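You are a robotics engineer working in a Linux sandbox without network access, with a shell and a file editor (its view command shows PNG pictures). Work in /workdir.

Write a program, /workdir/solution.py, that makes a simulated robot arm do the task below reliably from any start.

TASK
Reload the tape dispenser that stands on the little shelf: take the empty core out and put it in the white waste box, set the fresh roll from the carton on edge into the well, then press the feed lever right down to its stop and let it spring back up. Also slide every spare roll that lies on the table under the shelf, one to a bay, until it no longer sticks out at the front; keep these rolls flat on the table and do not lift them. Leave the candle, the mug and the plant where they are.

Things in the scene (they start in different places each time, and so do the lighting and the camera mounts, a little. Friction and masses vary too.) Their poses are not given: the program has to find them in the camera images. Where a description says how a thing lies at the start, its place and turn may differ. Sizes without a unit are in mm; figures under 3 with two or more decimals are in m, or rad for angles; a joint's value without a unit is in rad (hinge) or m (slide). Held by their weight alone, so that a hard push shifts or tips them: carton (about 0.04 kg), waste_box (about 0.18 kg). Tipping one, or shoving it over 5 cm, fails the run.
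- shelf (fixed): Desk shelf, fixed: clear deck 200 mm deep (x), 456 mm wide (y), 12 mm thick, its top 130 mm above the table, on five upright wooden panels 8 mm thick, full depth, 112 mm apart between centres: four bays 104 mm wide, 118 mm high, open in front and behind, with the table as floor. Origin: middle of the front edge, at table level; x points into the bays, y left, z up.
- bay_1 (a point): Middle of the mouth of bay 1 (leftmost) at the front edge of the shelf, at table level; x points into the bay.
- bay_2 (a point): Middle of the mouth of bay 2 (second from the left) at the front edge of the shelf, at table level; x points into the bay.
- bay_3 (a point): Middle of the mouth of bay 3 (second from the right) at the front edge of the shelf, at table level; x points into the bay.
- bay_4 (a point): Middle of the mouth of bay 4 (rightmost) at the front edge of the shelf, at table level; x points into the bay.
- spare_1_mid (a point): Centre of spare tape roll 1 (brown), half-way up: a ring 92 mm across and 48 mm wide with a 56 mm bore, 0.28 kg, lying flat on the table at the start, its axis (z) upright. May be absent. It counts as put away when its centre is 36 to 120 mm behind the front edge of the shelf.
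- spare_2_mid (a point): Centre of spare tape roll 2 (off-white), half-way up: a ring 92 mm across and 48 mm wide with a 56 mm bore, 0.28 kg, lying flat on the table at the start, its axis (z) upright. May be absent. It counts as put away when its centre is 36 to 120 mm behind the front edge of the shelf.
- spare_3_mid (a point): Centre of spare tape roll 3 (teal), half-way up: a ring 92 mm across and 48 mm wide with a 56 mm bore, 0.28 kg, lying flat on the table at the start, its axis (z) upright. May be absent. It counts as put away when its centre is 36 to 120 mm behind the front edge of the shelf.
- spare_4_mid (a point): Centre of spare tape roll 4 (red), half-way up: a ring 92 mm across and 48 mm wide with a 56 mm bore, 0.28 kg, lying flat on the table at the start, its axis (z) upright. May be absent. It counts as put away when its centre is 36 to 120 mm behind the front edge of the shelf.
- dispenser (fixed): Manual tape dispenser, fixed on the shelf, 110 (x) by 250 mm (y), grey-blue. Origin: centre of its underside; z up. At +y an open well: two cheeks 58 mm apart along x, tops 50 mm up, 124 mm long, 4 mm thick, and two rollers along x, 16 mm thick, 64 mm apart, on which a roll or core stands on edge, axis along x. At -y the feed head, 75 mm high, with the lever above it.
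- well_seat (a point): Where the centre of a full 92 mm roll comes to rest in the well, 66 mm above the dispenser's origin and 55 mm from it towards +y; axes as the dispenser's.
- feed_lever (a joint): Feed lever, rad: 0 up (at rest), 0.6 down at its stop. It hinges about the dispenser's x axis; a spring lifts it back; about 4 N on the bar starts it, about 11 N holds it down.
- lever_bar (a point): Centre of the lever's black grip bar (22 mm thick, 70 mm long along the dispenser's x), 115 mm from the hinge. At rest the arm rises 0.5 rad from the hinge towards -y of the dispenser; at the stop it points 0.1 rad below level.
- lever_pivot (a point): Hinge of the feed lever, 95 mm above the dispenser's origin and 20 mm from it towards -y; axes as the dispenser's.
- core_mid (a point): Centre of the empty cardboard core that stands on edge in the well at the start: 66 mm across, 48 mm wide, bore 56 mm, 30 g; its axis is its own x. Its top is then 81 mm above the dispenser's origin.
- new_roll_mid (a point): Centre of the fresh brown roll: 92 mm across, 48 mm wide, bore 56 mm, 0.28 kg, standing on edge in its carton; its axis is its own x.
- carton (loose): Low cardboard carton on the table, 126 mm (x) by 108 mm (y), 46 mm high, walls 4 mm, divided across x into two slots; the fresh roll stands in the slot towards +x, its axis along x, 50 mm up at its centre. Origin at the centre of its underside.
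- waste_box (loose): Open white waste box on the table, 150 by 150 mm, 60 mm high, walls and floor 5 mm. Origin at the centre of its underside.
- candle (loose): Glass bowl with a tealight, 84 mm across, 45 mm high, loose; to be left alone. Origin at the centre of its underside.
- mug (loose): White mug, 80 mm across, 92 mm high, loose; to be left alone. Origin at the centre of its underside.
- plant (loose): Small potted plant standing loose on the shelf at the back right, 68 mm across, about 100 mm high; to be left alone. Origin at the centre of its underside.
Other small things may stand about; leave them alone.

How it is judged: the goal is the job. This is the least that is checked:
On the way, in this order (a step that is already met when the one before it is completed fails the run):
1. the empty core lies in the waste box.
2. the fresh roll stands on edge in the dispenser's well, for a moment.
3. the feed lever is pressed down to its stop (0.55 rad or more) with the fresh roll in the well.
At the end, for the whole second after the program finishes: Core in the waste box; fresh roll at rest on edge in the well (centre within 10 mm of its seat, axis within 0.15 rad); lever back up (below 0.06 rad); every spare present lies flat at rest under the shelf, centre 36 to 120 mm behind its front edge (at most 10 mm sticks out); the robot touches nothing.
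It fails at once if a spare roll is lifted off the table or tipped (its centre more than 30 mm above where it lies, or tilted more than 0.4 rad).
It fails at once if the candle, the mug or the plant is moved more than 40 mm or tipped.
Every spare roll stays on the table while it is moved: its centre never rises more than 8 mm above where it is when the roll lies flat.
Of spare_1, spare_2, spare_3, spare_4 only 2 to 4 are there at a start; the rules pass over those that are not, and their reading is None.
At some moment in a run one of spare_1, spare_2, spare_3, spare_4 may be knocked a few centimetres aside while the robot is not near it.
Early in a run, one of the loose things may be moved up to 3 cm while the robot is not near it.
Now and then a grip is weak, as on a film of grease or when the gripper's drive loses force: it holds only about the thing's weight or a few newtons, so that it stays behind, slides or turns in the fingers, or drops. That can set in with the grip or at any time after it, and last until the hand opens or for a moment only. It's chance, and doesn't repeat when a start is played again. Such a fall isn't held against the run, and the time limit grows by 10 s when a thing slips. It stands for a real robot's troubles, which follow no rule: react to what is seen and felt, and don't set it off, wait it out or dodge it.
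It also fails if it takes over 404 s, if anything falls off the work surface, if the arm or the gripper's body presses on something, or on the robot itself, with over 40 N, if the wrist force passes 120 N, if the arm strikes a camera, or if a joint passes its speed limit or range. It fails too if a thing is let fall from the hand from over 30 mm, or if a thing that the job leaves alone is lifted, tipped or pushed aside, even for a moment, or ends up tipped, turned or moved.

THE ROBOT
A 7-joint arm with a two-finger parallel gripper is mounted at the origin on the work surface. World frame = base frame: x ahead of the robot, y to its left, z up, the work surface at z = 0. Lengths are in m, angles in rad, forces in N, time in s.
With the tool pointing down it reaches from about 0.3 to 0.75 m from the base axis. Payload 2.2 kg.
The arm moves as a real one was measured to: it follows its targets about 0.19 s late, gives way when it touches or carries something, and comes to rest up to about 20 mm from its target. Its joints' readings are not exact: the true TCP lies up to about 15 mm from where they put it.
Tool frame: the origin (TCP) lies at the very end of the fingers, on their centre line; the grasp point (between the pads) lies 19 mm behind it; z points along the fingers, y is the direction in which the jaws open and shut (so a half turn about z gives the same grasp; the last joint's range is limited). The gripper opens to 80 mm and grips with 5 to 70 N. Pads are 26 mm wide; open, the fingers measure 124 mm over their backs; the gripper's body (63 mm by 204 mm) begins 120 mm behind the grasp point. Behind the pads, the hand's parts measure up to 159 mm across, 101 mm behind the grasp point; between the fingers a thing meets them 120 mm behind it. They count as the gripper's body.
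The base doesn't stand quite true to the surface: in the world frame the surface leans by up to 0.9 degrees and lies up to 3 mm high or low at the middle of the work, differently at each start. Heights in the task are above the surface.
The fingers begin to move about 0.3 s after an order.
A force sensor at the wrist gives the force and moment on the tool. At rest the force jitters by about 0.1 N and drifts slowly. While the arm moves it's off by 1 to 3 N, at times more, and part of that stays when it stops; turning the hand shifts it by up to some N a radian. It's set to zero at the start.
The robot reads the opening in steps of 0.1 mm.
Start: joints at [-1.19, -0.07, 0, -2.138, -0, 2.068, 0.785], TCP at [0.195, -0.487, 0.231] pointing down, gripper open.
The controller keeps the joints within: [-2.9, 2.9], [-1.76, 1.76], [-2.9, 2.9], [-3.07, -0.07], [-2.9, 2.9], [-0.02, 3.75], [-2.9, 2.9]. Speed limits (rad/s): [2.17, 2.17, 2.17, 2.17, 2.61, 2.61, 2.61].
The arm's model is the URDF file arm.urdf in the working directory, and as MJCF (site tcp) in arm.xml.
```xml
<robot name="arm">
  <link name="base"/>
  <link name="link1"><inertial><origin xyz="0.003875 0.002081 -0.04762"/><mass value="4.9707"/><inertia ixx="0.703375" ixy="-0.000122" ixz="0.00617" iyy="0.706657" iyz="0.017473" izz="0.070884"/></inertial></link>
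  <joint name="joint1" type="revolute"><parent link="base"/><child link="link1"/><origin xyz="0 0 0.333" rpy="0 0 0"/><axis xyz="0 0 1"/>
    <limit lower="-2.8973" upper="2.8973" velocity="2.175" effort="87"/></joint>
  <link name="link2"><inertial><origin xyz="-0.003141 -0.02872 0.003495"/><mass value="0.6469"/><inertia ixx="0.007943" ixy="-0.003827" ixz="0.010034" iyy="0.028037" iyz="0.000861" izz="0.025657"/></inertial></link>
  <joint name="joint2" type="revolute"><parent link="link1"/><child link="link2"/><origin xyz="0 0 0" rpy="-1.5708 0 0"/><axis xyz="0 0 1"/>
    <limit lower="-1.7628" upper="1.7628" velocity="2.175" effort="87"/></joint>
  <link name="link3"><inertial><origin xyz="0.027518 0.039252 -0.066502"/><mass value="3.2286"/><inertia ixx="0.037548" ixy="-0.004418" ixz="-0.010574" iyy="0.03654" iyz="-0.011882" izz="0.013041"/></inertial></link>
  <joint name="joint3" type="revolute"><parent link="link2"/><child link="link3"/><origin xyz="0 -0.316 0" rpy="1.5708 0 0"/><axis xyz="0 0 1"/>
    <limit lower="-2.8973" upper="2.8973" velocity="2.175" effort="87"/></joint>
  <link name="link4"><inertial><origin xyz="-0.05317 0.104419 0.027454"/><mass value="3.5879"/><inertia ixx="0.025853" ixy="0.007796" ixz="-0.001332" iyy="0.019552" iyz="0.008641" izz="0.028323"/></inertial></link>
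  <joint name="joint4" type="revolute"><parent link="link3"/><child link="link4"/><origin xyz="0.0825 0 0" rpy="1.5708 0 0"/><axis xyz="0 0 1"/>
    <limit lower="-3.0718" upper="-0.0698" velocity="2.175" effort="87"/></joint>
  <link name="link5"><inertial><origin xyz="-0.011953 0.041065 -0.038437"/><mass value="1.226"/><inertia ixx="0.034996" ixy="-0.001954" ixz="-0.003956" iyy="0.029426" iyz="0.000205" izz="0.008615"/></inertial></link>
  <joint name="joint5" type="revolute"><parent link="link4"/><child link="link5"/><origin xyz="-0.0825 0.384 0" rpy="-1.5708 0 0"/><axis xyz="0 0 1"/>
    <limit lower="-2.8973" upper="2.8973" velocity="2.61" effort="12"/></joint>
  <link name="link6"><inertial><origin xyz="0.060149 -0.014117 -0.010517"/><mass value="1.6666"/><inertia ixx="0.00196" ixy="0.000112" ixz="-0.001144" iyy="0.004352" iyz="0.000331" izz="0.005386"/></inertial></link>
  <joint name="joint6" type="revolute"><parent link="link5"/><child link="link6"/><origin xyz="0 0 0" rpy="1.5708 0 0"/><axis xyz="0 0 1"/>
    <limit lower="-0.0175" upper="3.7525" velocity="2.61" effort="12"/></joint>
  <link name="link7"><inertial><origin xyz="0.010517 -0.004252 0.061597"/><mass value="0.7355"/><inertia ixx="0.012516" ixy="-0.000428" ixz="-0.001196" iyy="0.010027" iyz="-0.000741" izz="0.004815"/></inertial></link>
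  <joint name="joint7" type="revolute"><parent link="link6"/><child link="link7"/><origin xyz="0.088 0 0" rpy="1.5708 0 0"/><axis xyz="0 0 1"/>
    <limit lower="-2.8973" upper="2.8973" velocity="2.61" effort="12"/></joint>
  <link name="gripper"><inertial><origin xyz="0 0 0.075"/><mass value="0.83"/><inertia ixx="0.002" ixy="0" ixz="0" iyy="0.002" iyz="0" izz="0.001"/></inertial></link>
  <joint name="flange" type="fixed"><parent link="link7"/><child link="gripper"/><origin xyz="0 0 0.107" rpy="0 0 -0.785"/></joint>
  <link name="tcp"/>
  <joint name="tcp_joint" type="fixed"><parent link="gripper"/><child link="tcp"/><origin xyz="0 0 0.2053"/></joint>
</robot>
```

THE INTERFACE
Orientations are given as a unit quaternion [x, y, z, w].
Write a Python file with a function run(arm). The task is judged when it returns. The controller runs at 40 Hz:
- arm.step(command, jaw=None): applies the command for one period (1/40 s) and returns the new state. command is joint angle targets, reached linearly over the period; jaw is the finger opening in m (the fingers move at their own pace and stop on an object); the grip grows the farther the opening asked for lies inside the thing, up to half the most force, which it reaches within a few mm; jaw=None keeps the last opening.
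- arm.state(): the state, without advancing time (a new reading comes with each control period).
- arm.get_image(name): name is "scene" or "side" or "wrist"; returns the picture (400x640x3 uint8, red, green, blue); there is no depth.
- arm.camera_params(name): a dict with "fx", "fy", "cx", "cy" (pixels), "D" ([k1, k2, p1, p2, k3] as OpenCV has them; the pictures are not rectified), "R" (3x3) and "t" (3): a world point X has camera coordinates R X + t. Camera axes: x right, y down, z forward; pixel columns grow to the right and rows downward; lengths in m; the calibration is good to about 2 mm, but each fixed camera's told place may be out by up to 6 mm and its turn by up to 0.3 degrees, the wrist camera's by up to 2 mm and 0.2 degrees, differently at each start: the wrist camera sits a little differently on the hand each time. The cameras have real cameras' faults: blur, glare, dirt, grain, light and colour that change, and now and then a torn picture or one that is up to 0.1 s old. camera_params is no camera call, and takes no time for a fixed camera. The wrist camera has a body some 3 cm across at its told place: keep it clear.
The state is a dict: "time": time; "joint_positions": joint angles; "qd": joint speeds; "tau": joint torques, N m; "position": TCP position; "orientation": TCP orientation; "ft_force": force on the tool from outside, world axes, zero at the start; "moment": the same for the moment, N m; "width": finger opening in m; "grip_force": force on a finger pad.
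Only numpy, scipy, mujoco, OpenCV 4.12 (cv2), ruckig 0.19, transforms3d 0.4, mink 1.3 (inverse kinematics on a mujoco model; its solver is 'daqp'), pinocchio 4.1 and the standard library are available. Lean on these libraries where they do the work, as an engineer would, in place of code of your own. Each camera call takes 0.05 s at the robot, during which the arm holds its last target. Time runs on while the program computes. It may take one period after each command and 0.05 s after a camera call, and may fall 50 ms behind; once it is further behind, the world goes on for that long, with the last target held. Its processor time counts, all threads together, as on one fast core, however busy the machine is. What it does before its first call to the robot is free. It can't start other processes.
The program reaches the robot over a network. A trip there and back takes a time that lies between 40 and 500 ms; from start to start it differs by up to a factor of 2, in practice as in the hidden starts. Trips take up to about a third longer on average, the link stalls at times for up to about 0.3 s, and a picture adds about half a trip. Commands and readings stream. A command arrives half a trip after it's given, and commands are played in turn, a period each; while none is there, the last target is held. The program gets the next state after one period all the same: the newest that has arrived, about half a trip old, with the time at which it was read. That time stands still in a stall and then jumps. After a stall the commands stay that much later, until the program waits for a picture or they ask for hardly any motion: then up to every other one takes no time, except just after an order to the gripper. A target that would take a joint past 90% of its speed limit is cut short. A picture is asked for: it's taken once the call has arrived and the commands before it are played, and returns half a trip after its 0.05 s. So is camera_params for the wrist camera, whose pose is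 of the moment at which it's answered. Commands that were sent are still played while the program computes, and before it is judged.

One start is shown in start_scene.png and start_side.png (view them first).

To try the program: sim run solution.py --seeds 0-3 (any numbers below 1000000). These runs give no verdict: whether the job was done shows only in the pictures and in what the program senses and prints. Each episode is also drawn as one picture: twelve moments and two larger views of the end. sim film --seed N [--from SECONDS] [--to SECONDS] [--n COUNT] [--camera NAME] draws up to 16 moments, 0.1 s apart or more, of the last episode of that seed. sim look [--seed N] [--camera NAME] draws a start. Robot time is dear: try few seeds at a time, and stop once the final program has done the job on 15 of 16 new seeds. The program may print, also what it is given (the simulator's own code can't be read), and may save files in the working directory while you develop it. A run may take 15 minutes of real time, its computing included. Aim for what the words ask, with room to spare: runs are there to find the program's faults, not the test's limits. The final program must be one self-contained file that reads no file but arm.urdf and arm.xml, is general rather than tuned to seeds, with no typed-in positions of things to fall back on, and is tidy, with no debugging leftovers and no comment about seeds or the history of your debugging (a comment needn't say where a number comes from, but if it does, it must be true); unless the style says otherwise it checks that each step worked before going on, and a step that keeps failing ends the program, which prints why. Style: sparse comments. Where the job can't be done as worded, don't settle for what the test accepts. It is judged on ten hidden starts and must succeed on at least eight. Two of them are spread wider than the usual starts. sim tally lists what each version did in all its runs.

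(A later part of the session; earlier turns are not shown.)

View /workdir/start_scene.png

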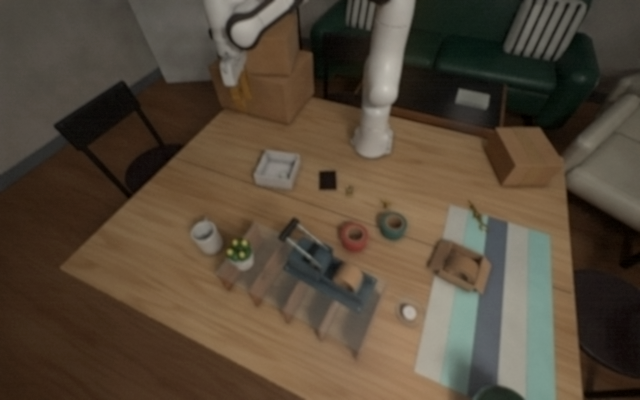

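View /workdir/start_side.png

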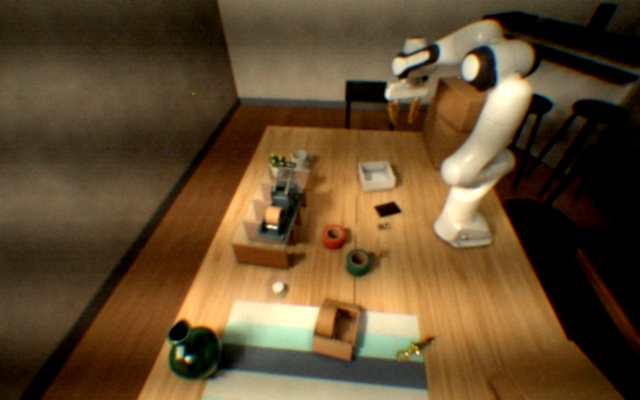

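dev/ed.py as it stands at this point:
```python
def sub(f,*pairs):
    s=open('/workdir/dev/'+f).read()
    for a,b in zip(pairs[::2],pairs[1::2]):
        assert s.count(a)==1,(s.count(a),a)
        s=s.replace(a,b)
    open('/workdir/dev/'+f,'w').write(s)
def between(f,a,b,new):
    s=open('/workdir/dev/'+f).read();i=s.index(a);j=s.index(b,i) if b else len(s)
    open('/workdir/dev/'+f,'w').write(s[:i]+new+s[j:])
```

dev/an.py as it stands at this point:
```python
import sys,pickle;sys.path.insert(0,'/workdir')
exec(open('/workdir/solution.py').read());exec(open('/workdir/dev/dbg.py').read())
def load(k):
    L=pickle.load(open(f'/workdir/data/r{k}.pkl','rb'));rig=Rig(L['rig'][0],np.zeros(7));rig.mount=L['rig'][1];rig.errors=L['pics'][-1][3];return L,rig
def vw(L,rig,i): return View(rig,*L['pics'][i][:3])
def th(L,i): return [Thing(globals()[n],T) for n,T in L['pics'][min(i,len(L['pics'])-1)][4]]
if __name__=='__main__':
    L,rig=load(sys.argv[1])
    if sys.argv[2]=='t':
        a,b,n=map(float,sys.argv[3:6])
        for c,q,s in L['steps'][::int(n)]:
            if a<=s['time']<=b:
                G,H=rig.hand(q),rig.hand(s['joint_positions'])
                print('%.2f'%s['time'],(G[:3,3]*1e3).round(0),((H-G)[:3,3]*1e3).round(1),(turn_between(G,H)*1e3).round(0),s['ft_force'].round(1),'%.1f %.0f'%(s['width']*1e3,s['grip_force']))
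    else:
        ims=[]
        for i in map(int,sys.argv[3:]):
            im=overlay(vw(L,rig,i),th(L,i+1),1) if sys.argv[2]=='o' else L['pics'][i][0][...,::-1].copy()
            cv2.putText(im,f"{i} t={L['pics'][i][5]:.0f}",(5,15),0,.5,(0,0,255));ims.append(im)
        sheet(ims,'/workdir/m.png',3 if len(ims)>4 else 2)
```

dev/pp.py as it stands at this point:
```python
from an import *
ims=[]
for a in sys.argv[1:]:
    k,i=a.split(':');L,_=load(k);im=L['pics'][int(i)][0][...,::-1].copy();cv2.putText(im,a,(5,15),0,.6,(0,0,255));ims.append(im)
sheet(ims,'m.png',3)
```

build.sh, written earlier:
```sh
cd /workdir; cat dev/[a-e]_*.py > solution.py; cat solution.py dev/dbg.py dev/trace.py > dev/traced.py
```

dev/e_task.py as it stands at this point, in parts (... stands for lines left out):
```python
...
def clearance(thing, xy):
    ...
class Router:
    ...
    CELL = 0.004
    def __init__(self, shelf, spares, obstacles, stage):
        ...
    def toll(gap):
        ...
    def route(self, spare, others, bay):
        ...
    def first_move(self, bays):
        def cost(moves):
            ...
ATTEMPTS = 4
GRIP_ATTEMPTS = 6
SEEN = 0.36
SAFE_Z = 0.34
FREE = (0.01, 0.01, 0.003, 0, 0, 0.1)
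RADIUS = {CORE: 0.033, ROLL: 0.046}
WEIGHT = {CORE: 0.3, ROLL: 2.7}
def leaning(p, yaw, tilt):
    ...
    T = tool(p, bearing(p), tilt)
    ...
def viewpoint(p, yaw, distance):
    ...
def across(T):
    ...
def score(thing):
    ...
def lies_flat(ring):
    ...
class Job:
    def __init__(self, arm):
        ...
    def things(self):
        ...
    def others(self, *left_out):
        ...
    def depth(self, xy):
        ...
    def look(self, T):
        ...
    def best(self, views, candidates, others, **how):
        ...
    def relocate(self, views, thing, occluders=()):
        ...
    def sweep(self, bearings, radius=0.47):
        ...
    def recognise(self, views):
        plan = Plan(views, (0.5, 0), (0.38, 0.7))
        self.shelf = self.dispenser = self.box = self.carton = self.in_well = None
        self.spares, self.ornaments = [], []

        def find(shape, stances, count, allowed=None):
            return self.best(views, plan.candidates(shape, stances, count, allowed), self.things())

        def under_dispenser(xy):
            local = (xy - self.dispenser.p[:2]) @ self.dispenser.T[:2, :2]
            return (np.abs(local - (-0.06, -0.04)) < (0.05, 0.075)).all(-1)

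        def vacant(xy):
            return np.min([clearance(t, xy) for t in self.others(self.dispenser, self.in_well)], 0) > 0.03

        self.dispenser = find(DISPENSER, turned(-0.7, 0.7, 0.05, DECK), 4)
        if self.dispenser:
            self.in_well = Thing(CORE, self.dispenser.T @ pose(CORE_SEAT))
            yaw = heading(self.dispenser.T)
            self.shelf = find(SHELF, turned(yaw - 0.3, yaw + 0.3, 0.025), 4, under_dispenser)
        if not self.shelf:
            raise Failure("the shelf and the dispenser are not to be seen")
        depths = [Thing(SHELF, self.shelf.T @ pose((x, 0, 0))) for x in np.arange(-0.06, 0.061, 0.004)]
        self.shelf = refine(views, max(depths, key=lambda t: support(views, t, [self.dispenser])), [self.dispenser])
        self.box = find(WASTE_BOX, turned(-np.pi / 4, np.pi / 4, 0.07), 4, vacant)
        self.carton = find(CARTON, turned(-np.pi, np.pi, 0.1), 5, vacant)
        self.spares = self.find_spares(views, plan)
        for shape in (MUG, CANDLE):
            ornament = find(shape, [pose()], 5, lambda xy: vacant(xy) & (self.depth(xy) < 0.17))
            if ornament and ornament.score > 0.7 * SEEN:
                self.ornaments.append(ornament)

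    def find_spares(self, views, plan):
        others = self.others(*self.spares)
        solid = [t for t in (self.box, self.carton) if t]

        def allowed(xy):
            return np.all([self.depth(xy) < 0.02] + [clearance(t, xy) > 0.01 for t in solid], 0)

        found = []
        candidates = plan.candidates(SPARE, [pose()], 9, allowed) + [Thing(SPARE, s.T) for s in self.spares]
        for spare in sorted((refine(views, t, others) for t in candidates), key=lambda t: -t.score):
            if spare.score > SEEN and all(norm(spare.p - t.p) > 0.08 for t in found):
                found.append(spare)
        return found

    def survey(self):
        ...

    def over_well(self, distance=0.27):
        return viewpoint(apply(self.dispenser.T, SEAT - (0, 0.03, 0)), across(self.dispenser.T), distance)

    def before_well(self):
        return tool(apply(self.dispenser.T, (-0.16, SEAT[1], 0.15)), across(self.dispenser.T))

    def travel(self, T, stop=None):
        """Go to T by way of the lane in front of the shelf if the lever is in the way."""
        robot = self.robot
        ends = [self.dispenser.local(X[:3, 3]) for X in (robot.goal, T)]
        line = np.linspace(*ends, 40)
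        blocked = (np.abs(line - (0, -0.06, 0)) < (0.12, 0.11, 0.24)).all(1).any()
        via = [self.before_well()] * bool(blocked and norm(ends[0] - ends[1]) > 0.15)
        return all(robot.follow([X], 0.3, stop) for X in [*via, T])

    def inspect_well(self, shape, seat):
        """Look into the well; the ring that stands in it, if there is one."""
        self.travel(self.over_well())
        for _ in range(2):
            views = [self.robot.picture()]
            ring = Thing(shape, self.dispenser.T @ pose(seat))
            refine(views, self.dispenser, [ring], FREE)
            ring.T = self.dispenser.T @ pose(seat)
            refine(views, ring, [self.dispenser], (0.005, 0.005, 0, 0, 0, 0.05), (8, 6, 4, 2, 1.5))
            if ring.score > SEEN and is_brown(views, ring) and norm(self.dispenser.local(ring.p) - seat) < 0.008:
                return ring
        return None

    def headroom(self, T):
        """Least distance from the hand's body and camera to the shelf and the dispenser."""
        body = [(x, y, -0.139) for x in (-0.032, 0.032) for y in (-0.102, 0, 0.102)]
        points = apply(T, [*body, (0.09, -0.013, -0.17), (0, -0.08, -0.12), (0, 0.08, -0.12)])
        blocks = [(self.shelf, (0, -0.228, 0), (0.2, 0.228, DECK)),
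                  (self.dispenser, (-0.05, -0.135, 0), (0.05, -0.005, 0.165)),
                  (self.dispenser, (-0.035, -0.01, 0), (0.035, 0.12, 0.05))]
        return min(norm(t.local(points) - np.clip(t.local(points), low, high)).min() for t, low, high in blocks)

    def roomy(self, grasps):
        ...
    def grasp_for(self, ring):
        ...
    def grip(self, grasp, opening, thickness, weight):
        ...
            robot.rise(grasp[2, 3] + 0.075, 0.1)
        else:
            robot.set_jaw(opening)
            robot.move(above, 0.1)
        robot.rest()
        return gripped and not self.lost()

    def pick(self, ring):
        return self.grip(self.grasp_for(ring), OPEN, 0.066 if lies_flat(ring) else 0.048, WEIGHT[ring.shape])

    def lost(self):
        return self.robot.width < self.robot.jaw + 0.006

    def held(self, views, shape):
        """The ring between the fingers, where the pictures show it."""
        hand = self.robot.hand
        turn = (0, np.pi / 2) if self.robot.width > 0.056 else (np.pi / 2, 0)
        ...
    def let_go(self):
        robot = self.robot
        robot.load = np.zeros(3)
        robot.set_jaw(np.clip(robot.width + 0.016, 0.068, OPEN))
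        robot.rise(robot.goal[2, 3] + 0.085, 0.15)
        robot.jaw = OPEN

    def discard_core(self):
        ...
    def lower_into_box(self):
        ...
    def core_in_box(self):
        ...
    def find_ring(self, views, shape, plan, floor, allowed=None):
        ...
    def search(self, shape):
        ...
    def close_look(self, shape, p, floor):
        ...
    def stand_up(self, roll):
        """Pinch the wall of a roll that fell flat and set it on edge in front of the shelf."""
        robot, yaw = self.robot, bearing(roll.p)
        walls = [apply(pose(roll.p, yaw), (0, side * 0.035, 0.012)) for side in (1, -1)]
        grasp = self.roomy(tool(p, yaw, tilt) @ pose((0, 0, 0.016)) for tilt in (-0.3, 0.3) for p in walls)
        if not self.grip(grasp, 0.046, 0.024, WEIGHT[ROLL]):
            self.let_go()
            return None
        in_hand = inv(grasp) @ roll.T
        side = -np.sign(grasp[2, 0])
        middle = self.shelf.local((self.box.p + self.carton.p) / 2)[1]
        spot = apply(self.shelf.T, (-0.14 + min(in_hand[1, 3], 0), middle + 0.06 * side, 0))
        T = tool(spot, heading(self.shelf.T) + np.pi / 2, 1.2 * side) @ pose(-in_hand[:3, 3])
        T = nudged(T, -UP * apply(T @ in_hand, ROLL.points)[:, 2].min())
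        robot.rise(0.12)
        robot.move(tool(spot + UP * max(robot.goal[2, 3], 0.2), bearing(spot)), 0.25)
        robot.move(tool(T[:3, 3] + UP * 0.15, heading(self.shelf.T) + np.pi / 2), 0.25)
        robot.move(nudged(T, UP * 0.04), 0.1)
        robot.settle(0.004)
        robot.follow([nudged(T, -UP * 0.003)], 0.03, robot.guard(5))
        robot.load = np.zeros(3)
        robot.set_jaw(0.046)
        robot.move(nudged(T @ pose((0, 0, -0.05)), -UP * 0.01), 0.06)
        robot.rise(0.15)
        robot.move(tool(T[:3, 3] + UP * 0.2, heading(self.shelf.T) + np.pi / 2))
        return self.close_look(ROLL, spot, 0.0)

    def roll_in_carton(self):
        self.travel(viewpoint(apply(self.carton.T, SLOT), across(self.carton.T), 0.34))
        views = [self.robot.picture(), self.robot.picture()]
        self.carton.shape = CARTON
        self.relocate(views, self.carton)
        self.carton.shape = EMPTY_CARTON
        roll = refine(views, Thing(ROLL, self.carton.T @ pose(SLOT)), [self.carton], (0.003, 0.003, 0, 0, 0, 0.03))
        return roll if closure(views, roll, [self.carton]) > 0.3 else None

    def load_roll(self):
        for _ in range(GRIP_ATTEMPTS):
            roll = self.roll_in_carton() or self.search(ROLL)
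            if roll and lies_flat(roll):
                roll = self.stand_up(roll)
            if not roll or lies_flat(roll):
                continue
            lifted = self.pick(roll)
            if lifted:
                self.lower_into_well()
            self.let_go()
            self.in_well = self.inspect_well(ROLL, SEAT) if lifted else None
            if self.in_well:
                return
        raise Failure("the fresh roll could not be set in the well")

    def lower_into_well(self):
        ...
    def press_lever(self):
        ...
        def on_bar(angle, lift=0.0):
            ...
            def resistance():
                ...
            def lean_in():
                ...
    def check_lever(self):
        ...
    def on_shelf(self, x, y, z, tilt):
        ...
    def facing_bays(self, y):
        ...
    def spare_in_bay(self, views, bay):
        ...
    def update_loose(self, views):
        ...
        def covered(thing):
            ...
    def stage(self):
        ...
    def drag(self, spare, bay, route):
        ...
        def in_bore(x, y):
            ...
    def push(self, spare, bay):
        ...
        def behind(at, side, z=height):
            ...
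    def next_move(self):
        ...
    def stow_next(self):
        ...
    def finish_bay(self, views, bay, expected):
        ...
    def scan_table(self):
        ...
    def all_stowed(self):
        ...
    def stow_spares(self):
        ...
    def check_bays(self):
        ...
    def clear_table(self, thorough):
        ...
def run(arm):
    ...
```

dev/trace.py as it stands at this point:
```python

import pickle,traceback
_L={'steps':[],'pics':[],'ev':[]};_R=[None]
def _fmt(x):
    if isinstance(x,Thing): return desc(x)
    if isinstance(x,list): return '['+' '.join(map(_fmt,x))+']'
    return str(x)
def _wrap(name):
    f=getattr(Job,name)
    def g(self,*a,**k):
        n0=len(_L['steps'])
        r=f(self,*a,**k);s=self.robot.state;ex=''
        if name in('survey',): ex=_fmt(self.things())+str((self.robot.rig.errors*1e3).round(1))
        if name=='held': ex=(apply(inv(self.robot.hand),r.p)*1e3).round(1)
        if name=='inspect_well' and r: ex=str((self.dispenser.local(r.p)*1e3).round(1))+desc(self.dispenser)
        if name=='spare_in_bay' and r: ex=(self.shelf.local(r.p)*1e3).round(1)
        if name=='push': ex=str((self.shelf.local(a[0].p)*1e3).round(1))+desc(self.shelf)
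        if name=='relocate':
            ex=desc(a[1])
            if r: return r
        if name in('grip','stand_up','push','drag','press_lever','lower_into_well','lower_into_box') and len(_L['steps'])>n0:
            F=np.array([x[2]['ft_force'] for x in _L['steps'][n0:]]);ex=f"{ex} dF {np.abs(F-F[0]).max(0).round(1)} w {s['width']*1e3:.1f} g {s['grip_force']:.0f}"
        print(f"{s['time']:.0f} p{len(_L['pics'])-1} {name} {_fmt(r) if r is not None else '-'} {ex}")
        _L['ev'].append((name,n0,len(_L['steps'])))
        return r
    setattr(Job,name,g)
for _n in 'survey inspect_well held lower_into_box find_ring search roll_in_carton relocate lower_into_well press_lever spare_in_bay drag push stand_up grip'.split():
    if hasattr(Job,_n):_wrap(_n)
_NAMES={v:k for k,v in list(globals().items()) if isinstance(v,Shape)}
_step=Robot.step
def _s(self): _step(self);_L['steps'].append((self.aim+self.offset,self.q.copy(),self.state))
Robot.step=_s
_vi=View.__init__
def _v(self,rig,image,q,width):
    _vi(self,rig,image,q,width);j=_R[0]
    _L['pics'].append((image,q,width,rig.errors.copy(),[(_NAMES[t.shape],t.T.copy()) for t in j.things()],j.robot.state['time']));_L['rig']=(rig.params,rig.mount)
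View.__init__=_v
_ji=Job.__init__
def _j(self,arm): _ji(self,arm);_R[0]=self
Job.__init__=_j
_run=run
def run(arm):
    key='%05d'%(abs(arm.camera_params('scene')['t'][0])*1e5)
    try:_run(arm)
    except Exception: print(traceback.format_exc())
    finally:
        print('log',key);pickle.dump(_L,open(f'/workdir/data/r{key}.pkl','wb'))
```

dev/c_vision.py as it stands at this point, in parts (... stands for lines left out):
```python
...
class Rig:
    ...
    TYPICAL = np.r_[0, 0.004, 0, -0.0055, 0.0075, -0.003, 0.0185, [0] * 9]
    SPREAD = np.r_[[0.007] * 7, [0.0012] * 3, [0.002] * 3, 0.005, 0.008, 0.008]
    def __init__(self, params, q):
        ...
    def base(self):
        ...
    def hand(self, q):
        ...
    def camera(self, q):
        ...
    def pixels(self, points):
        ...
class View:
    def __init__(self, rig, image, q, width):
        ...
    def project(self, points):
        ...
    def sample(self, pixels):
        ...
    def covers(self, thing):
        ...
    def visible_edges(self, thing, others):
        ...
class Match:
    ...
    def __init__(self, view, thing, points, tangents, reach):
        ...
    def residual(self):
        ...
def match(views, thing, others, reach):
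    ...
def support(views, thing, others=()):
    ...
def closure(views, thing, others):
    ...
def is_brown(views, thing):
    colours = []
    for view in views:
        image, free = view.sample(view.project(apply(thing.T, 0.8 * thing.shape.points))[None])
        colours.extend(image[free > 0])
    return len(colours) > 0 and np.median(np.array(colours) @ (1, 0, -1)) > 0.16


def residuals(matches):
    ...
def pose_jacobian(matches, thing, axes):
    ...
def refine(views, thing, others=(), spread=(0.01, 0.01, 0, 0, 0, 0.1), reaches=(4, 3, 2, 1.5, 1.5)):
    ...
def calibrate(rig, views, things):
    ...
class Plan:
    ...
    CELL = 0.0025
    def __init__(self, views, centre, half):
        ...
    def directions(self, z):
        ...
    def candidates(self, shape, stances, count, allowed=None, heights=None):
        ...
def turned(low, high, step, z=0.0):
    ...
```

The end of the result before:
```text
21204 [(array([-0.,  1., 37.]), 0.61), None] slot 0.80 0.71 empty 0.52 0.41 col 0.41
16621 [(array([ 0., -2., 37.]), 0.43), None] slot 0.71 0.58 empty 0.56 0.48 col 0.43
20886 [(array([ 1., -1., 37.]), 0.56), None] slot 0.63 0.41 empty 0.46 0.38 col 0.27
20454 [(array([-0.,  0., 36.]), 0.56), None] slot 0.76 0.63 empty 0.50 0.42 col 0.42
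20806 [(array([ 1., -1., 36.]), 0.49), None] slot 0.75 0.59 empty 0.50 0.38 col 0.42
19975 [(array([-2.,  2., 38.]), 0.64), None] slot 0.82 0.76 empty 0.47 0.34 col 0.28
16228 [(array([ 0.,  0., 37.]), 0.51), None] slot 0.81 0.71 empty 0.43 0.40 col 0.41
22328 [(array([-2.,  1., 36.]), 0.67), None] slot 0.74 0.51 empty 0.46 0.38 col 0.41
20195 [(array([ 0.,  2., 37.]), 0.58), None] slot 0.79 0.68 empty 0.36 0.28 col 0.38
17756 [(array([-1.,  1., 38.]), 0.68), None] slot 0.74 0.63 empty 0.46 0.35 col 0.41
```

```bash
cd /workdir/dev; python - <<'E'
from ed import *
f='e_task.py'
between(f,'    def roll_in_carton','        self.carton.shape = CARTON','''    def roll_in_carton(self):
        above = viewpoint(apply(self.carton.T, SLOT), across(self.carton.T), 0.36)
        side = self.carton.T[:3, 0] * np.sign(self.carton.T[0, 0])
        self.travel(nudged(above, -0.08 * side))  # from straight above, an empty slot looks like the roll
        views = [self.robot.picture(), self.look(above)]
''')
sub(f,'closure(views, roll, [self.carton]) > 0.3','closure(views[:1], roll, [self.carton]) > 0.27','''    def load_roll(self):
''','''    def load_roll(self):
        lifted = False
''','roll = self.roll_in_carton() or self.search(ROLL)','roll = (not lifted and self.roll_in_carton()) or self.search(ROLL)')
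sub('c_vision.py','> 0.16','> 0.1')
sub('trace.py',"        if name=='held'","        if name=='roll_in_carton' and r: ex=round(closure([_V[-2]],r,[self.carton]),2)\n        if name in('find_ring','search','stand_up') and r: ex='flat' if lies_flat(r) else 'edge'\n        if name=='held'","_vi=View","_V=[];_vi=View",";j=_R[0]",";j=_R[0];_V.append(self)")
E
cat > drop.py <<'E'

_lw,_lb,_ct=Job.lower_into_well,Job.lower_into_box,Job.clear_table;_n=[0,0]
def _drop(self,T,steps,lean):
    r=self.robot;c=itertools.count()
    if lean:
        self.travel(T,lambda:next(c)>steps);r.rest()
        G=tool((*r.goal[:2,3],.15),across(self.shelf.T));r.move(G);r.move(nudged(G,(0,0,-.03),(0,.55,0)),.1);r.rest();r.set_jaw(.08);r.move(G,.1);r.set_jaw(.03)
    else:
        def s():
            if next(c)==steps-16: r.jaw=.056
            return r.width>.052
        self.travel(T,s);r.set_jaw(.03)
def lw(self):
    _n[0]+=1
    if _n[0]>1: return _lw(self)
    _drop(self,nudged(self.before_well(),(0,0,-.1)),28,self.carton.p[1]<0)
def lb(self):
    _n[1]+=1
    if _n[1]>1: return _lb(self)
    _drop(self,nudged(self.before_well(),(0,0,-.03)),30,False);return False
Job.lower_into_well,Job.lower_into_box=lw,lb
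E
echo 'cat dev/traced.py dev/drop.py > dev/dropped.py' >> build.sh; sh build.sh; cd ..; python dev/dropped.py; time sim run dev/dropped.py --seeds 1,9
```

```text
seed 1: stopped at 150.34 s: the arm or the gripper's body pressed on something with over 40 N (gripper body/arm wrist3 on feed_lever_c0) (150.34 s, 19.8 s of it while the program computed)
  peaks (forces smoothed over 0.04 s; joint_speed as a share of its limit): {'wrist_N': 40.55, 'joint_speed': 0.66}
  printed:
    31 p6 survey - [(555 -31 0 y0.074 s0.60) (612 11 130 y0.052 s0.60) (346 277 0 y-0.116 s0.75) (442 -285 0 y0.065 s0.60) (609 67 178 y0.050 s0.00) (484 15 0 y0.003 s0.76) (399 -143 0 y-0.001 s0.56) (619 -378 0 y-0.000 s0.75) (652 355 0 y0.001 s0.49)][ 0.  10.3  4.2 -2.1  7.6 -2.8 19.8 -0.5  2.1 -2.6  0.4  2.8 -0.3 -4.5  0.7 -7.7]
    48 p10 drag -  dF [2.5 2.6 2.3] w 12.0 g 0
    56 p11 push - [-50.1  52.8   0. ](555 -31 0 y0.073 s0.56) dF [2.2 1.8 2. ] w 30.0 g 0
    58 p12 spare_in_bay (601 33 0 y0.073 s0.47) [50.3 60.3  0. ]
    69 p13 drag -  dF [2.8 2.5 2.3] w 12.0 g 0
    77 p14 push - [-50.5 -56.2   0. ](554 -31 0 y0.075 s0.62) dF [2.5 1.7 1.9] w 30.0 g 0
    79 p15 spare_in_bay (619 -81 0 y0.075 s0.56) [ 60.5 -54.7   0. ]
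    84 p16 inspect_well (609 66 180 y0.052 s0.77) [ 0.4 55.  48. ](611 11 132 y0.054 s0.68)
    91 p16 grip True  dF [1.7 2.1 1.7] w 45.9 g 35
    99 p18 inspect_well - 
    110 p23 find_ring (400 57 23 y0.000 s0.53) flat
    110 p23 find_ring - 
    116 p25 find_ring (402 56 21 y0.000 s0.50) flat
    116 p25 search (402 56 21 y0.000 s0.50) flat
    123 p25 grip True  dF [3.1 4.8 2.1] w 63.4 g 35
    126 p27 held (337 218 239 y-2.755 s0.70) [-1.   0.2 -2. ]
    130 p27 lower_into_box True  dF [3.2 2.9 2.9] w 63.4 g 35
    134 p28 find_ring (348 277 24 y0.000 s0.60) flat
    140 p30 roll_in_carton (473 -284 50 y0.081 s0.70) 0.5
    147 p30 grip True  dF [2.8 2.1 3.7] w 46.3 g 35
    log 16228
seed 9: ran (220.14 s, 27.61 s of it while the program computed)
  peaks (forces smoothed over 0.04 s; joint_speed as a share of its limit): {'wrist_N': 27.28, 'joint_speed': 0.57}
  printed:
    32 p6 survey - [(596 -47 0 y0.044 s0.53) (656 21 130 y0.146 s0.55) (363 -382 0 y0.122 s0.67) (417 443 0 y0.484 s0.52) (645 76 178 y0.141 s0.00) (457 48 0 y0.002 s0.84) (489 -152 0 y0.003 s0.75) (694 -342 0 y0.002 s0.72) (703 329 0 y0.001 s0.50)][-0.  10.8  0.7 -1.9  7.6 -2.9 18.1 -1.   0.1 -1.9  0.7  0.7 -0.  -1.5  3.9 -4.2]
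    50 p10 drag -  dF [1.8 2.6 2.4] w 12.0 g 0
    62 p12 drag -  dF [2.5 2.5 2.7] w 12.0 g 0
    70 p13 push - [-51.  -56.6   0. ](596 -47 0 y0.044 s0.46) dF [2.2 2.1 2. ] w 30.0 g 0
    72 p14 spare_in_bay (657 -98 0 y0.044 s0.31) [ 59.2 -53.5   0. ]
    81 p15 drag -  dF [2.5 2.6 4.2] w 12.0 g 0
    89 p16 push - [-49.5  56.6   0. ](596 -47 0 y0.044 s0.46) dF [2.1 2.6 1.5] w 30.0 g 0
    91 p17 spare_in_bay (653 12 0 y0.044 s0.43) [60.2 56.2  0. ]
    96 p18 inspect_well (646 75 180 y0.149 s0.72) [-1.7 54.5 48. ](655 21 132 y0.146 s0.62)
    104 p18 grip True  dF [1.7 1.6 2.5] w 45.9 g 35
    112 p20 inspect_well - 
    123 p25 find_ring (450 54 23 y0.000 s0.47) flat
    123 p25 find_ring - 
    129 p27 find_ring (452 54 23 y0.000 s0.40) flat
    129 p27 search (452 54 23 y0.000 s0.40) flat
    136 p27 grip True  dF [2.7 2.9 2.8] w 63.2 g 35
    140 p29 held (370 -442 233 y-1.704 s0.54) [-1.   0.1  0.5]
    144 p29 lower_into_box True  dF [3.  3.  2.8] w 63.2 g 35
    148 p30 find_ring - 
    154 p32 inspect_well - 
    166 p37 find_ring (363 -380 28 y0.000 s0.55) flat
    166 p37 find_ring - 
    173 p39 find_ring (364 -378 21 y0.000 s0.61) flat
    173 p39 search (364 -378 21 y0.000 s0.61) flat
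    179 p41 roll_in_carton (443 461 50 y0.503 s0.65) 0.45
    187 p41 grip True  dF [1.6 1.8 3.9] w 46.3 g 35
    195 p43 inspect_well - 
    207 p48 find_ring (562 111 45 y0.693 s0.51) edge
    207 p48 find_ring - 
    213 p50 find_ring (561 111 45 y0.714 s0.52) edge
    213 p50 search (561 111 45 y0.714 s0.52) edge
    Stopped: the hand ran into something.
    log 20195
seed 1 drawn, picture: /workdir/pics/film_25_1.png
seed 9 drawn, picture: /workdir/pics/film_25_9.png
2 run

real	4m16.351s
user	0m0.030s
sys	0m0.001s
```

```bash
cd /workdir; python dev/an.py 16228 t 146.5 151 8; python dev/an.py 20195 t 214 221 10; python dev/pp.py 20195:30 20195:40 20195:43 20195:50 16228:25 16228:27; sim film --seed 9 --from 187.5 --to 191 --n 12 --camera side
```

View /workdir/m.png

```text
146.68 [ 473. -284.  130.] [  1.2  -1.3 -21.6] [1. 0. 0.] [-0.1  2.8 -2.1] 46.3 35
147.10 [ 473. -284.  130.] [ 0.4 -0.9  1.2] [-1. -2.  0.] [-1.5  3.2 -1.7] 46.3 35
147.30 [ 473. -283.  130.] [ 0.1 -1.7  1. ] [-0. -1.  0.] [-1.7  3.2 -1.9] 46.3 35
147.51 [ 471. -262.  133.] [  1.6 -22.7  -2.3] [-0. -1.  2.] [-1.7  3.3 -2.2] 46.3 35
147.70 [ 468. -211.  141.] [  5.6 -72.  -10.3] [ 1. -0.  7.] [-1.9  2.6 -2.4] 46.3 35
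147.90 [ 464. -152.  150.] [  10.7 -112.   -19.5] [4. 4. 8.] [-2.2  1.6 -1.4] 46.3 35
148.35 [ 463. -137.  153.] [ 9.4 -6.9 -1.9] [3. 5. 8.] [-0.3  5.5 -0.1] 46.3 35
148.56 [ 463. -137.  153.] [3.1 7.7 2.8] [1. 0. 8.] [-2.   4.3 -2.2] 46.3 35
148.76 [ 463. -137.  153.] [0.7 5.8 1.8] [2. 3. 3.] [-2.1  2.7 -2.2] 46.3 35
148.93 [ 463. -137.  150.] [0.4 5.7 4.1] [ 2.  3. -2.] [-1.9  3.4 -1.9] 46.3 35
149.16 [ 463. -137.  150.] [0.4 5.7 4.6] [ 2. -4. -3.] [-1.7  3.2 -1.8] 46.3 35
149.35 [ 463. -137.  144.] [0.6 5.7 8.6] [   2. -107.   -1.] [-1.9  3.6 -1.6] 46.3 35
149.55 [ 463. -137.  133.] [-1.3  5.6 17.1] [   3. -293.   -0.] [-2.   3.6 -1.2] 46.3 35
149.75 [ 463. -137.  123.] [-10.2   3.2  25.4] [   3. -376.    3.] [-2.7  3.2 -2. ] 46.3 35
149.95 [ 463. -137.  120.] [-24.4   0.7  25.4] [   4. -235.   -2.] [-22.1  -2.    4.9] 46.3 35
214.09 [495.  98. 293.] [-15.2  -3.6  41.2] [  18.   -8. -357.] [-1.3 -0.   1. ] 80.0 0
214.34 [506. 100. 261.] [-18.9  -2.6  49.2] [  23.  -11. -431.] [-2.2  0.6 -1.1] 80.0 0
214.59 [518. 103. 228.] [-19.1  -3.   48. ] [  24.   -8. -446.] [-0.5  1.6 -0.3] 80.0 0
214.84 [530. 105. 195.] [-19.5  -3.1  48.7] [  25.   -8. -455.] [-1.8  1.7 -0.1] 80.0 0
215.09 [543. 107. 162.] [-21.4  -3.6  49.5] [  25.   -8. -465.] [-1.   1.9 -1.1] 80.0 0
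215.32 [555. 110. 129.] [-22.5  -4.   51.4] [  29.   -7. -482.] [-2.3 -0.2 -1.3] 80.0 0
215.59 [561. 111. 112.] [-15.8  -2.6  32.3] [  21.   -3. -308.] [-1.9  1.2 -0.4] 80.0 0
215.84 [561. 111. 112.] [-8.9 -7.4 26.2] [  1.  -5. -87.] [-13.2  -6.6  16.7] 79.9 12
216.09 [554. 110. 129.] [-1.2 -8.7  9. ] [-14.  -3. 138.] [-12.6  -6.5  16.9] 79.9 12
216.32 [546. 108. 153.] [  6.2  -5.6 -13.9] [-20.   4. 311.] [-8.6 -2.5  9.7] 79.9 8
216.59 [537. 106. 176.] [ 10.9   2.5 -34.6] [-16.  15. 338.] [-3.1  1.   0.3] 80.0 0
216.84 [529. 105. 200.] [ 17.1   4.7 -40.6] [-17.  12. 340.] [-1.2 -0.  -0.5] 80.0 0
217.09 [520. 103. 223.] [ 17.5   4.7 -37.3] [-18.   9. 340.] [-2.5  1.6 -1.2] 80.0 0
217.33 [512. 101. 246.] [ 17.1   4.5 -37.3] [-19.   8. 347.] [-1.8  0.1 -2. ] 80.0 0
217.59 [503. 100. 270.] [ 16.5   4.4 -36.6] [-19.   8. 340.] [-1.7  1.8 -0.1] 80.0 0
217.83 [494.  98. 293.] [ 16.4   4.7 -37. ] [-17.   8. 347.] [-0.6  1.1  0.4] 80.0 0
218.09 [486.  96. 317.] [ 15.5   3.8 -36.2] [-16.   8. 339.] [-1.2  0.4  0.3] 80.0 0
218.35 [479.  95. 336.] [ 12.5   3.2 -32.5] [-15.   7. 300.] [-1.2  2.7 -1. ] 80.0 0
picture: /workdir/pics/part_2_9.png
```

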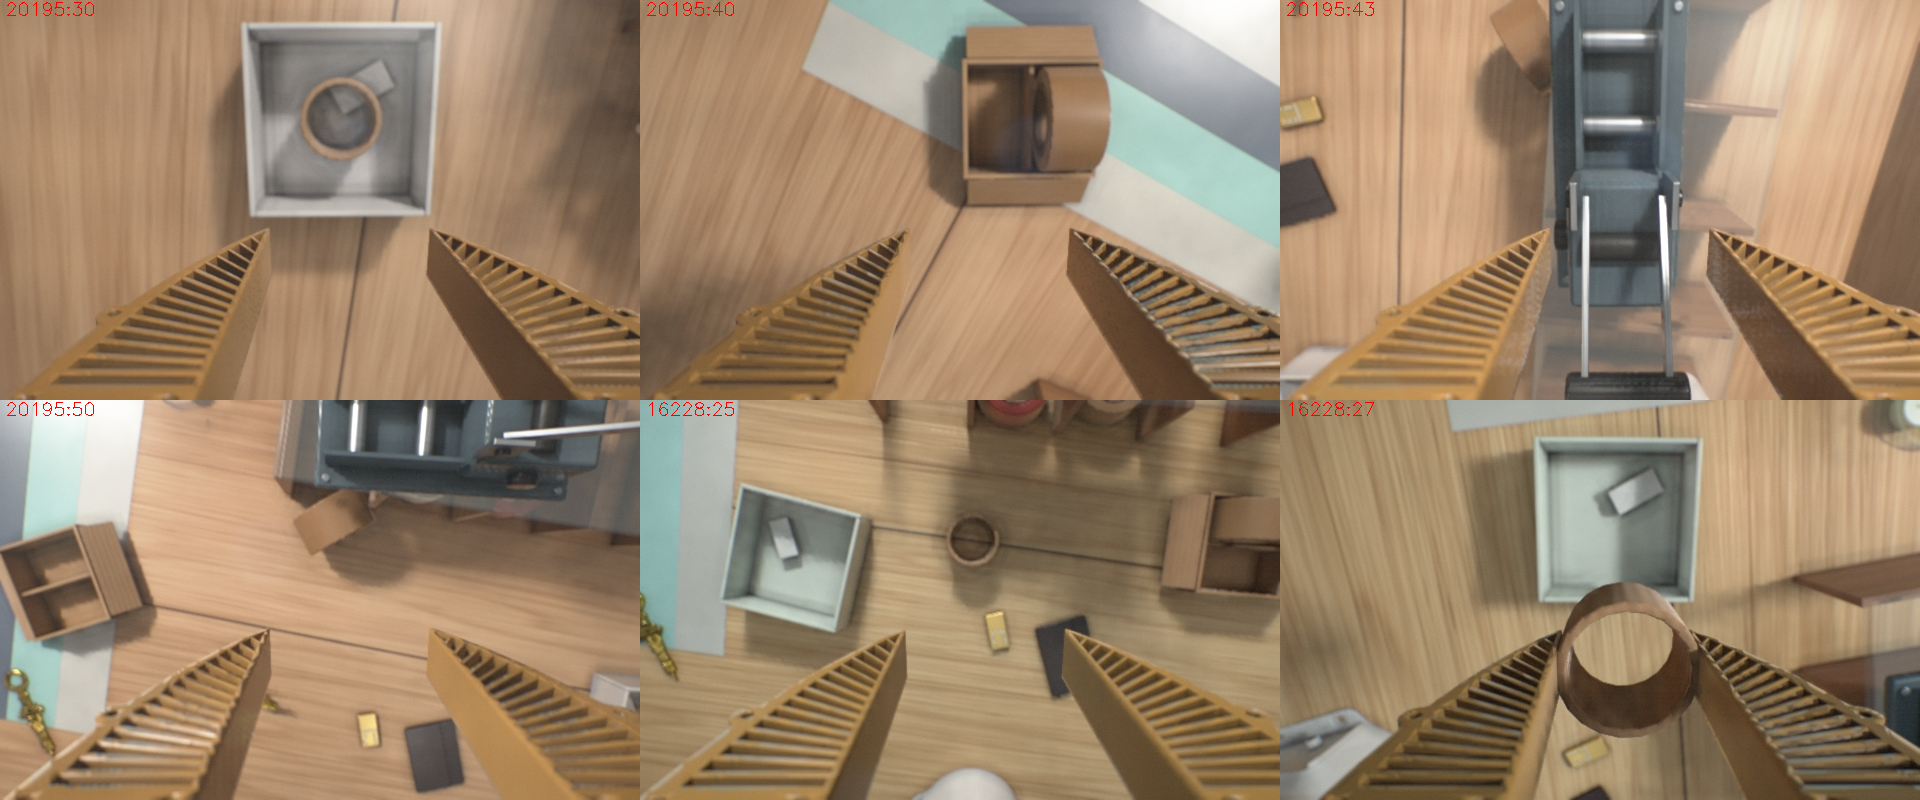

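```bash
cd /workdir/dev; python - <<'E'
from ed import *
sub('c_vision.py','0.8 * thing.shape.points','0.92 * thing.shape.points','np.median(np.array(colours) @ (1, 0, -1)) > 0.1','np.percentile(np.array(colours) @ (1, 0, -1), 75) > 0.1')
f='e_task.py'
between(f,'    def travel','    def inspect_well','''    def travel(self, T, stop=None):
        """Go to T, entering and leaving the space over the shelf in front of the well."""
        robot = self.robot
        ends = np.array([robot.goal[:2, 3], T[:2, 3]])
        far = norm(ends[1] - ends[0]) > 0.12
        via = [nudged(robot.goal, UP * (0.19 - robot.goal[2, 3]))] if far and robot.goal[2, 3] < 0.17 else []
        if (far or robot.goal[2, 3] < 0.18) and clearance(self.shelf, np.linspace(*ends, 30)).min() < 0.05:
            via += [self.before_well()] * bool(norm(self.before_well()[:2, 3] - ends[0]) > 0.01)
        return all(robot.follow([X], 0.3, stop) for X in [*via, T])

''')
between(f,'    def headroom','    def pick','''    def headroom(self, grasp, opening):
        """Least distance from the hand to the fixtures and ornaments on its way to the grasp."""
        hand = [(x, y, z) for x in (-0.032, 0.032) for y in np.linspace(-0.102, 0.102, 9) for z in (-0.139, -0.2)]
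        hand += [(x, s * (opening / 2 + 0.33 * d), -d) for x in (-0.013, 0.013) for s in (-1, 1)
                 for d in np.linspace(0, 0.12, 9)]
        hand += [(0.088, -0.013, -0.17)]
        points = np.vstack([apply(grasp, np.array(hand) - UP * back) for back in np.linspace(0, 0.15, 11)])
        blocks = [(self.shelf, (0.012, -0.228, 0), (0.2, 0.228, DECK)),
                  (self.shelf, (0, -0.228, 0.118), (0.2, 0.228, DECK)),
                  *((self.shelf, (0, y - 0.004, 0), (0.2, y + 0.004, DECK)) for y in np.linspace(-0.224, 0.224, 5)),
                  (self.dispenser, (-0.055, -0.125, 0), (0.055, 0.125, 0.007)),
                  (self.dispenser, (-0.033, -0.007, 0), (0.033, 0.117, 0.05)),
                  (self.dispenser, (-0.046, -0.135, 0), (0.046, -0.005, 0.165))]
        gaps = [norm(t.local(points) - np.clip(t.local(points), low, high)) for t, low, high in blocks]
        gaps += [np.maximum(norm(points[:, :2] - t.p[:2]) - 0.045, points[:, 2] - 0.095) for t in self.ornaments]
        return np.min(gaps)

    def roomy(self, grasps, opening):
        for margin, T in itertools.product((0.008, 0.002), grasps):
            if self.headroom(T, opening) > margin and self.robot.reaches(T):
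                return T
        raise Failure("the core or the fresh roll lies where the hand cannot get at it")

    def grasps(self, ring):
        """An upright ring is taken by its faces, a core that lies flat across its diameter."""
        if lies_flat(ring):
            return [tool(ring.p, across(self.shelf.T)), *(tool(ring.p, bearing(ring.p), t) for t in (0, 0.3, 0.6))]
        depth = 0.007 if ring.shape is CORE else 0.005
        return [tool(ring.p, across(ring.T) - flip, tilt) @ pose((0, 0, -back))
                for tilt in (0, 0.4, -0.4, 0.8) for back in (depth, depth + 0.01) for flip in (0, np.pi)]

    def grip(self, grasp, opening, thickness, weight):
        """Close on a ring and lift it; False if it did not come along."""
        robot = self.robot
        above, clear = grasp @ pose((0, 0, -0.06)), grasp @ pose((0, 0, -0.07 if grasp[2, 3] > DECK else -0.13))
        robot.jaw = opening
        if norm(turn_between(robot.goal, grasp)) > 0.2:
            robot.move(nudged(clear, UP * max(0, robot.goal[2, 3] - clear[2, 3])))
            robot.move(clear)
        robot.move(above)
        robot.settle()
        gripped = robot.follow([grasp], 0.08, robot.guard(8))
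        if gripped:
            robot.settle()
            robot.set_jaw(thickness - 0.018)
            gripped = abs(robot.width - thickness) < 0.008 and robot.state["grip_force"] > 25
        if gripped:
            robot.load = UP * weight
        else:
            robot.set_jaw(opening)
        robot.move(clear, 0.1)
        robot.rest()
        return gripped and not self.lost()

''')
between(f,'    def pick','    def lost','''    def pick(self, ring):
        thickness, opening = (0.066, OPEN) if lies_flat(ring) else (0.048, 0.072)
        return self.grip(self.roomy(self.grasps(ring), opening), opening, thickness, WEIGHT[ring.shape])

''')
sub(f,'self.roomy(tool(p, yaw, tilt) @ pose((0, 0, 0.016)) for tilt in (-0.3, 0.3) for p in walls)','self.roomy([tool(p, yaw, tilt) @ pose((0, 0, 0.016)) for tilt in (-0.3, 0.3) for p in walls], 0.046)',
'''        robot.set_jaw(np.clip(robot.width + 0.016, 0.068, OPEN))
        robot.rise(robot.goal[2, 3] + 0.085, 0.15)
''','''        robot.set_jaw(np.clip(robot.width + 0.016, 0.068, OPEN))
        robot.rise(0.28 if clearance(self.shelf, robot.goal[:2, 3]) == 0 else 0.13, 0.15)
''','''        self.spares = self.find_spares(views, plan)
        for shape in (MUG, CANDLE):
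            ornament = find(shape, [pose()], 5, lambda xy: vacant(xy) & (self.depth(xy) < 0.17))
            if ornament and ornament.score > 0.7 * SEEN:
                self.ornaments.append(ornament)
''','''        add_ornament(MUG, 0.45)
        self.spares = self.find_spares(views, plan)
        add_ornament(CANDLE, 0.25)
''','''        self.dispenser = find(''','''        def add_ornament(shape, least):
            ornament = find(shape, [pose()], 6, lambda xy: vacant(xy) & (self.depth(xy) < 0.2))
            if ornament and ornament.score > least:
                self.ornaments.append(ornament)

        self.dispenser = find(''',
'''        solid = [t for t in (self.box, self.carton) if t]
''','''        solid = [t for t in others if t in (self.box, self.carton) or t.shape is MUG]
''','''            return np.all([self.depth(xy) < 0.02] + [clearance(t, xy) > 0.01 for t in solid], 0)''',
'''            return np.all([self.depth(xy) < 0.06] + [clearance(t, xy) > 0.005 for t in (self.shelf, *solid)], 0)''')
sub('drop.py','G=tool((*r.goal[:2,3],.15),across(self.shelf.T));r.move(G);r.move(nudged(G,(0,0,-.03),(0,.55,0)),.1)','G=tool((.41,-.02,.17),0);r.move(G);r.move(nudged(G,(0,0,-.07),(.75,0,0)),.1)','if _n[1]>1:','if _n[1]>0:')
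E
sh build.sh; cd ..; python dev/dropped.py; cat > dev/t6.py <<'E'
from an import *
import glob
for fn in glob.glob('data/r*.pkl'):
    k=fn[6:11];L,rig=load(k);t=th(L,7);v=[vw(L,rig,i) for i in range(5)];o=[]
    def fal(S,p,v): return max(refine(v,c,t[:4]).score for c in Plan(v,p[:2],(.12,.12)).candidates(S,[pose()],3,lambda xy:norm(xy-p[:2])<.04)+[Thing(S,pose(p))])
    print(k,'mug on spare',np.round([fal(MUG,x.p,v) for x in t if x.shape is SPARE],2),'spare on orn',np.round([fal(SPARE,x.p,v) for x in t if x.shape in(MUG,CANDLE)],2),'single',np.round([max([0]+[fal(SPARE,x.p,[w]) for w in v if w.covers(x)]) for x in t if x.shape in(MUG,CANDLE)],2))
E
OPENBLAS_NUM_THREADS=1 python dev/t6.py;  time sim run dev/dropped.py --seeds 1,9
```

```text
20454 mug on spare [] spare on orn [0.26 0.18] single [0.38 0.19]
19975 mug on spare [] spare on orn [0.29 0.29] single [0.28 0.  ]
16621 mug on spare [] spare on orn [0.27 0.17] single [0.  0.2]
17756 mug on spare [] spare on orn [0.23 0.16] single [0.42 0.18]
20886 mug on spare [] spare on orn [0.25 0.18] single [0.4  0.26]
20195 mug on spare [] spare on orn [0.23 0.17] single [0.32 0.21]
21204 mug on spare [] spare on orn [0.26 0.16] single [0.4  0.23]
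22328 mug on spare [] spare on orn [0.27 0.18] single [0.4  0.23]
20806 mug on spare [] spare on orn [0.29 0.15] single [0.4  0.18]
16228 mug on spare [] spare on orn [0.22 0.16] single [0.36 0.21]
seed 1: ran (200.34 s, 22.66 s of it while the program computed)
  peaks (forces smoothed over 0.04 s; joint_speed as a share of its limit): {'wrist_N': 19.57, 'joint_speed': 0.54}
  printed:
    32 p6 survey - [(555 -31 0 y0.074 s0.60) (612 11 130 y0.052 s0.60) (346 277 0 y-0.116 s0.75) (442 -285 0 y0.065 s0.60) (609 67 178 y0.050 s0.00) (484 16 0 y0.003 s0.76) (399 -143 0 y-0.001 s0.56) (619 -378 0 y-0.000 s0.75) (652 355 0 y0.001 s0.49)][ 0.  10.2  4.5 -2.2  7.6 -2.8 19.9 -0.4  2.2 -2.6  0.6  2.7 -0.3 -4.5  0.7 -7.8]
    48 p10 drag -  dF [3.3 1.9 2.4] w 12.0 g 0
    56 p11 push - [-50.1  52.9   0. ](555 -31 0 y0.074 s0.56) dF [2.3 1.7 1.6] w 30.0 g 0
    58 p12 spare_in_bay (600 33 0 y0.074 s0.49) [50.3 60.6  0. ]
    70 p13 drag -  dF [2.5 2.2 2.7] w 12.0 g 0
    77 p14 push - [-50.4 -56.4   0. ](554 -31 0 y0.076 s0.61) dF [3.7 2.  1.6] w 30.0 g 0
    79 p15 spare_in_bay (619 -81 0 y0.075 s0.57) [ 60.5 -54.8   0. ]
    84 p16 inspect_well (609 66 180 y0.051 s0.78) [ 0.4 54.8 48. ](611 11 132 y0.055 s0.67)
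    91 p16 grip True  dF [2.3 2.2 2.2] w 45.5 g 35
    95 p18 held (337 220 214 y-0.107 s0.79) [-0.7 -0.1 20.7]
    99 p18 lower_into_box True  dF [2.5 2.8 2.4] w 45.5 g 35
    102 p19 find_ring (346 277 37 y3.029 s0.52) edge
    108 p21 roll_in_carton (473 -284 50 y0.081 s0.71) 0.49
    116 p21 grip True  dF [2.4 2.5 3.1] w 46.3 g 35
    132 p23 inspect_well - 
    144 p28 find_ring (412 -19 45 y1.578 s0.43) edge
    144 p28 find_ring - 
    150 p30 find_ring (413 -19 42 y1.585 s0.42) edge
    150 p30 search (413 -19 42 y1.585 s0.42) edge
    158 p30 grip True  dF [2.2 3.3 4. ] w 46.3 g 35
    163 p32 held (609 68 273 y0.042 s0.68) [ 0.3 -0.5  3.8]
    167 p32 lower_into_well -  dF [4.6 2.9 2.1] w 46.3 g 35
    171 p33 inspect_well (607 66 197 y0.049 s0.72) [-1.8 54.7 66. ](612 11 131 y0.054 s0.67)
    182 p34 press_lever -  dF [ 2.   2.7 19.5] w 24.0 g 0
    195 p41 spare_in_bay (608 136 0 y0.076 s0.15) [ 66.2 162.9   0. ]
    195 p41 spare_in_bay (600 33 0 y0.076 s0.55) [50.8 61.   0. ]
    198 p43 spare_in_bay (619 -82 0 y0.075 s0.61) [ 60.2 -55.1   0. ]
    198 p43 spare_in_bay (571 -197 0 y0.076 s0.11) [   4.3 -166.7    0. ]
    Done.
    log 16228
seed 9: ran (211.71 s, 22.93 s of it while the program computed)
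  peaks (forces smoothed over 0.04 s; joint_speed as a share of its limit): {'wrist_N': 17.88, 'joint_speed': 0.57}
  printed:
    32 p6 survey - [(596 -47 0 y0.044 s0.53) (656 21 130 y0.145 s0.55) (363 -382 0 y0.121 s0.67) (417 443 0 y0.483 s0.52) (645 76 178 y0.141 s0.00) (457 48 0 y0.002 s0.84) (489 -153 0 y0.003 s0.75) (694 -342 0 y0.002 s0.72) (703 329 0 y0.001 s0.50)][-0.  10.9  0.5 -2.2  7.7 -2.6 18.1 -1.   0.1 -1.7  0.6  0.6 -0.  -1.2  4.  -4.5]
    50 p10 drag -  dF [1.6 2.3 2.6] w 12.0 g 0
    62 p12 drag -  dF [2.5 2.2 2.3] w 12.0 g 0
    69 p13 push - [-50.6 -56.5   0. ](596 -47 0 y0.043 s0.45) dF [3.1 1.6 2.1] w 30.0 g 0
    71 p14 spare_in_bay (657 -98 0 y0.043 s0.29) [ 59.4 -53.6   0. ]
    81 p15 drag -  dF [2.3 2.4 2.6] w 12.0 g 0
    89 p16 push - [-49.3  56.3   0. ](595 -47 0 y0.043 s0.45) dF [1.7 1.6 1.4] w 30.0 g 0
    90 p17 spare_in_bay (653 12 0 y0.043 s0.44) [60.3 56.2  0. ]
    96 p18 inspect_well (646 75 179 y0.148 s0.73) [-1.7 54.6 48. ](655 21 131 y0.145 s0.62)
    103 p18 grip True  dF [1.3 1.6 2.1] w 45.7 g 35
    108 p20 held (370 -442 213 y0.116 s0.73) [-0.9  0.1 19.9]
    112 p20 lower_into_box True  dF [3.  2.7 3. ] w 45.7 g 35
    116 p21 find_ring (363 -380 37 y0.114 s0.62) edge
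    122 p23 roll_in_carton (443 461 50 y0.501 s0.64) 0.43
    131 p23 grip True  dF [3.1 1.6 4.6] w 46.3 g 35
    139 p25 inspect_well - 
    150 p30 find_ring (555 217 44 y0.549 s0.48) edge
    150 p30 find_ring - 
    157 p32 find_ring (554 216 42 y0.550 s0.50) edge
    157 p32 search (554 216 42 y0.550 s0.50) edge
    168 p32 grip True  dF [2.5 2.4 3.9] w 46.3 g 35
    172 p34 held (648 73 275 y0.152 s0.69) [-0.6 -0.4  1. ]
    178 p34 lower_into_well -  dF [2.3 3.4 2.9] w 46.3 g 35
    181 p35 inspect_well (647 75 197 y0.143 s0.61) [-0.8 54.8 66. ](655 21 131 y0.145 s0.54)
    193 p36 press_lever -  dF [ 2.1  3.  18. ] w 24.0 g 0
    206 p43 spare_in_bay (678 131 0 y0.043 s0.09) [ 90.4 173.6   0. ]
    206 p43 spare_in_bay (653 12 0 y0.043 s0.46) [60.3 56.3  0. ]
    210 p45 spare_in_bay (657 -98 0 y0.043 s0.29) [ 59.3 -53.8   0. ]
    210 p45 spare_in_bay (598 -212 0 y0.043 s0.08) [  -4.6 -164.9    0. ]
    Done.
    log 20195
seed 1 drawn, picture: /workdir/pics/film_27_1.png
seed 9 drawn, picture: /workdir/pics/film_27_9.png
2 run

real	3m9.220s
user	0m0.020s
sys	0m0.008s
```

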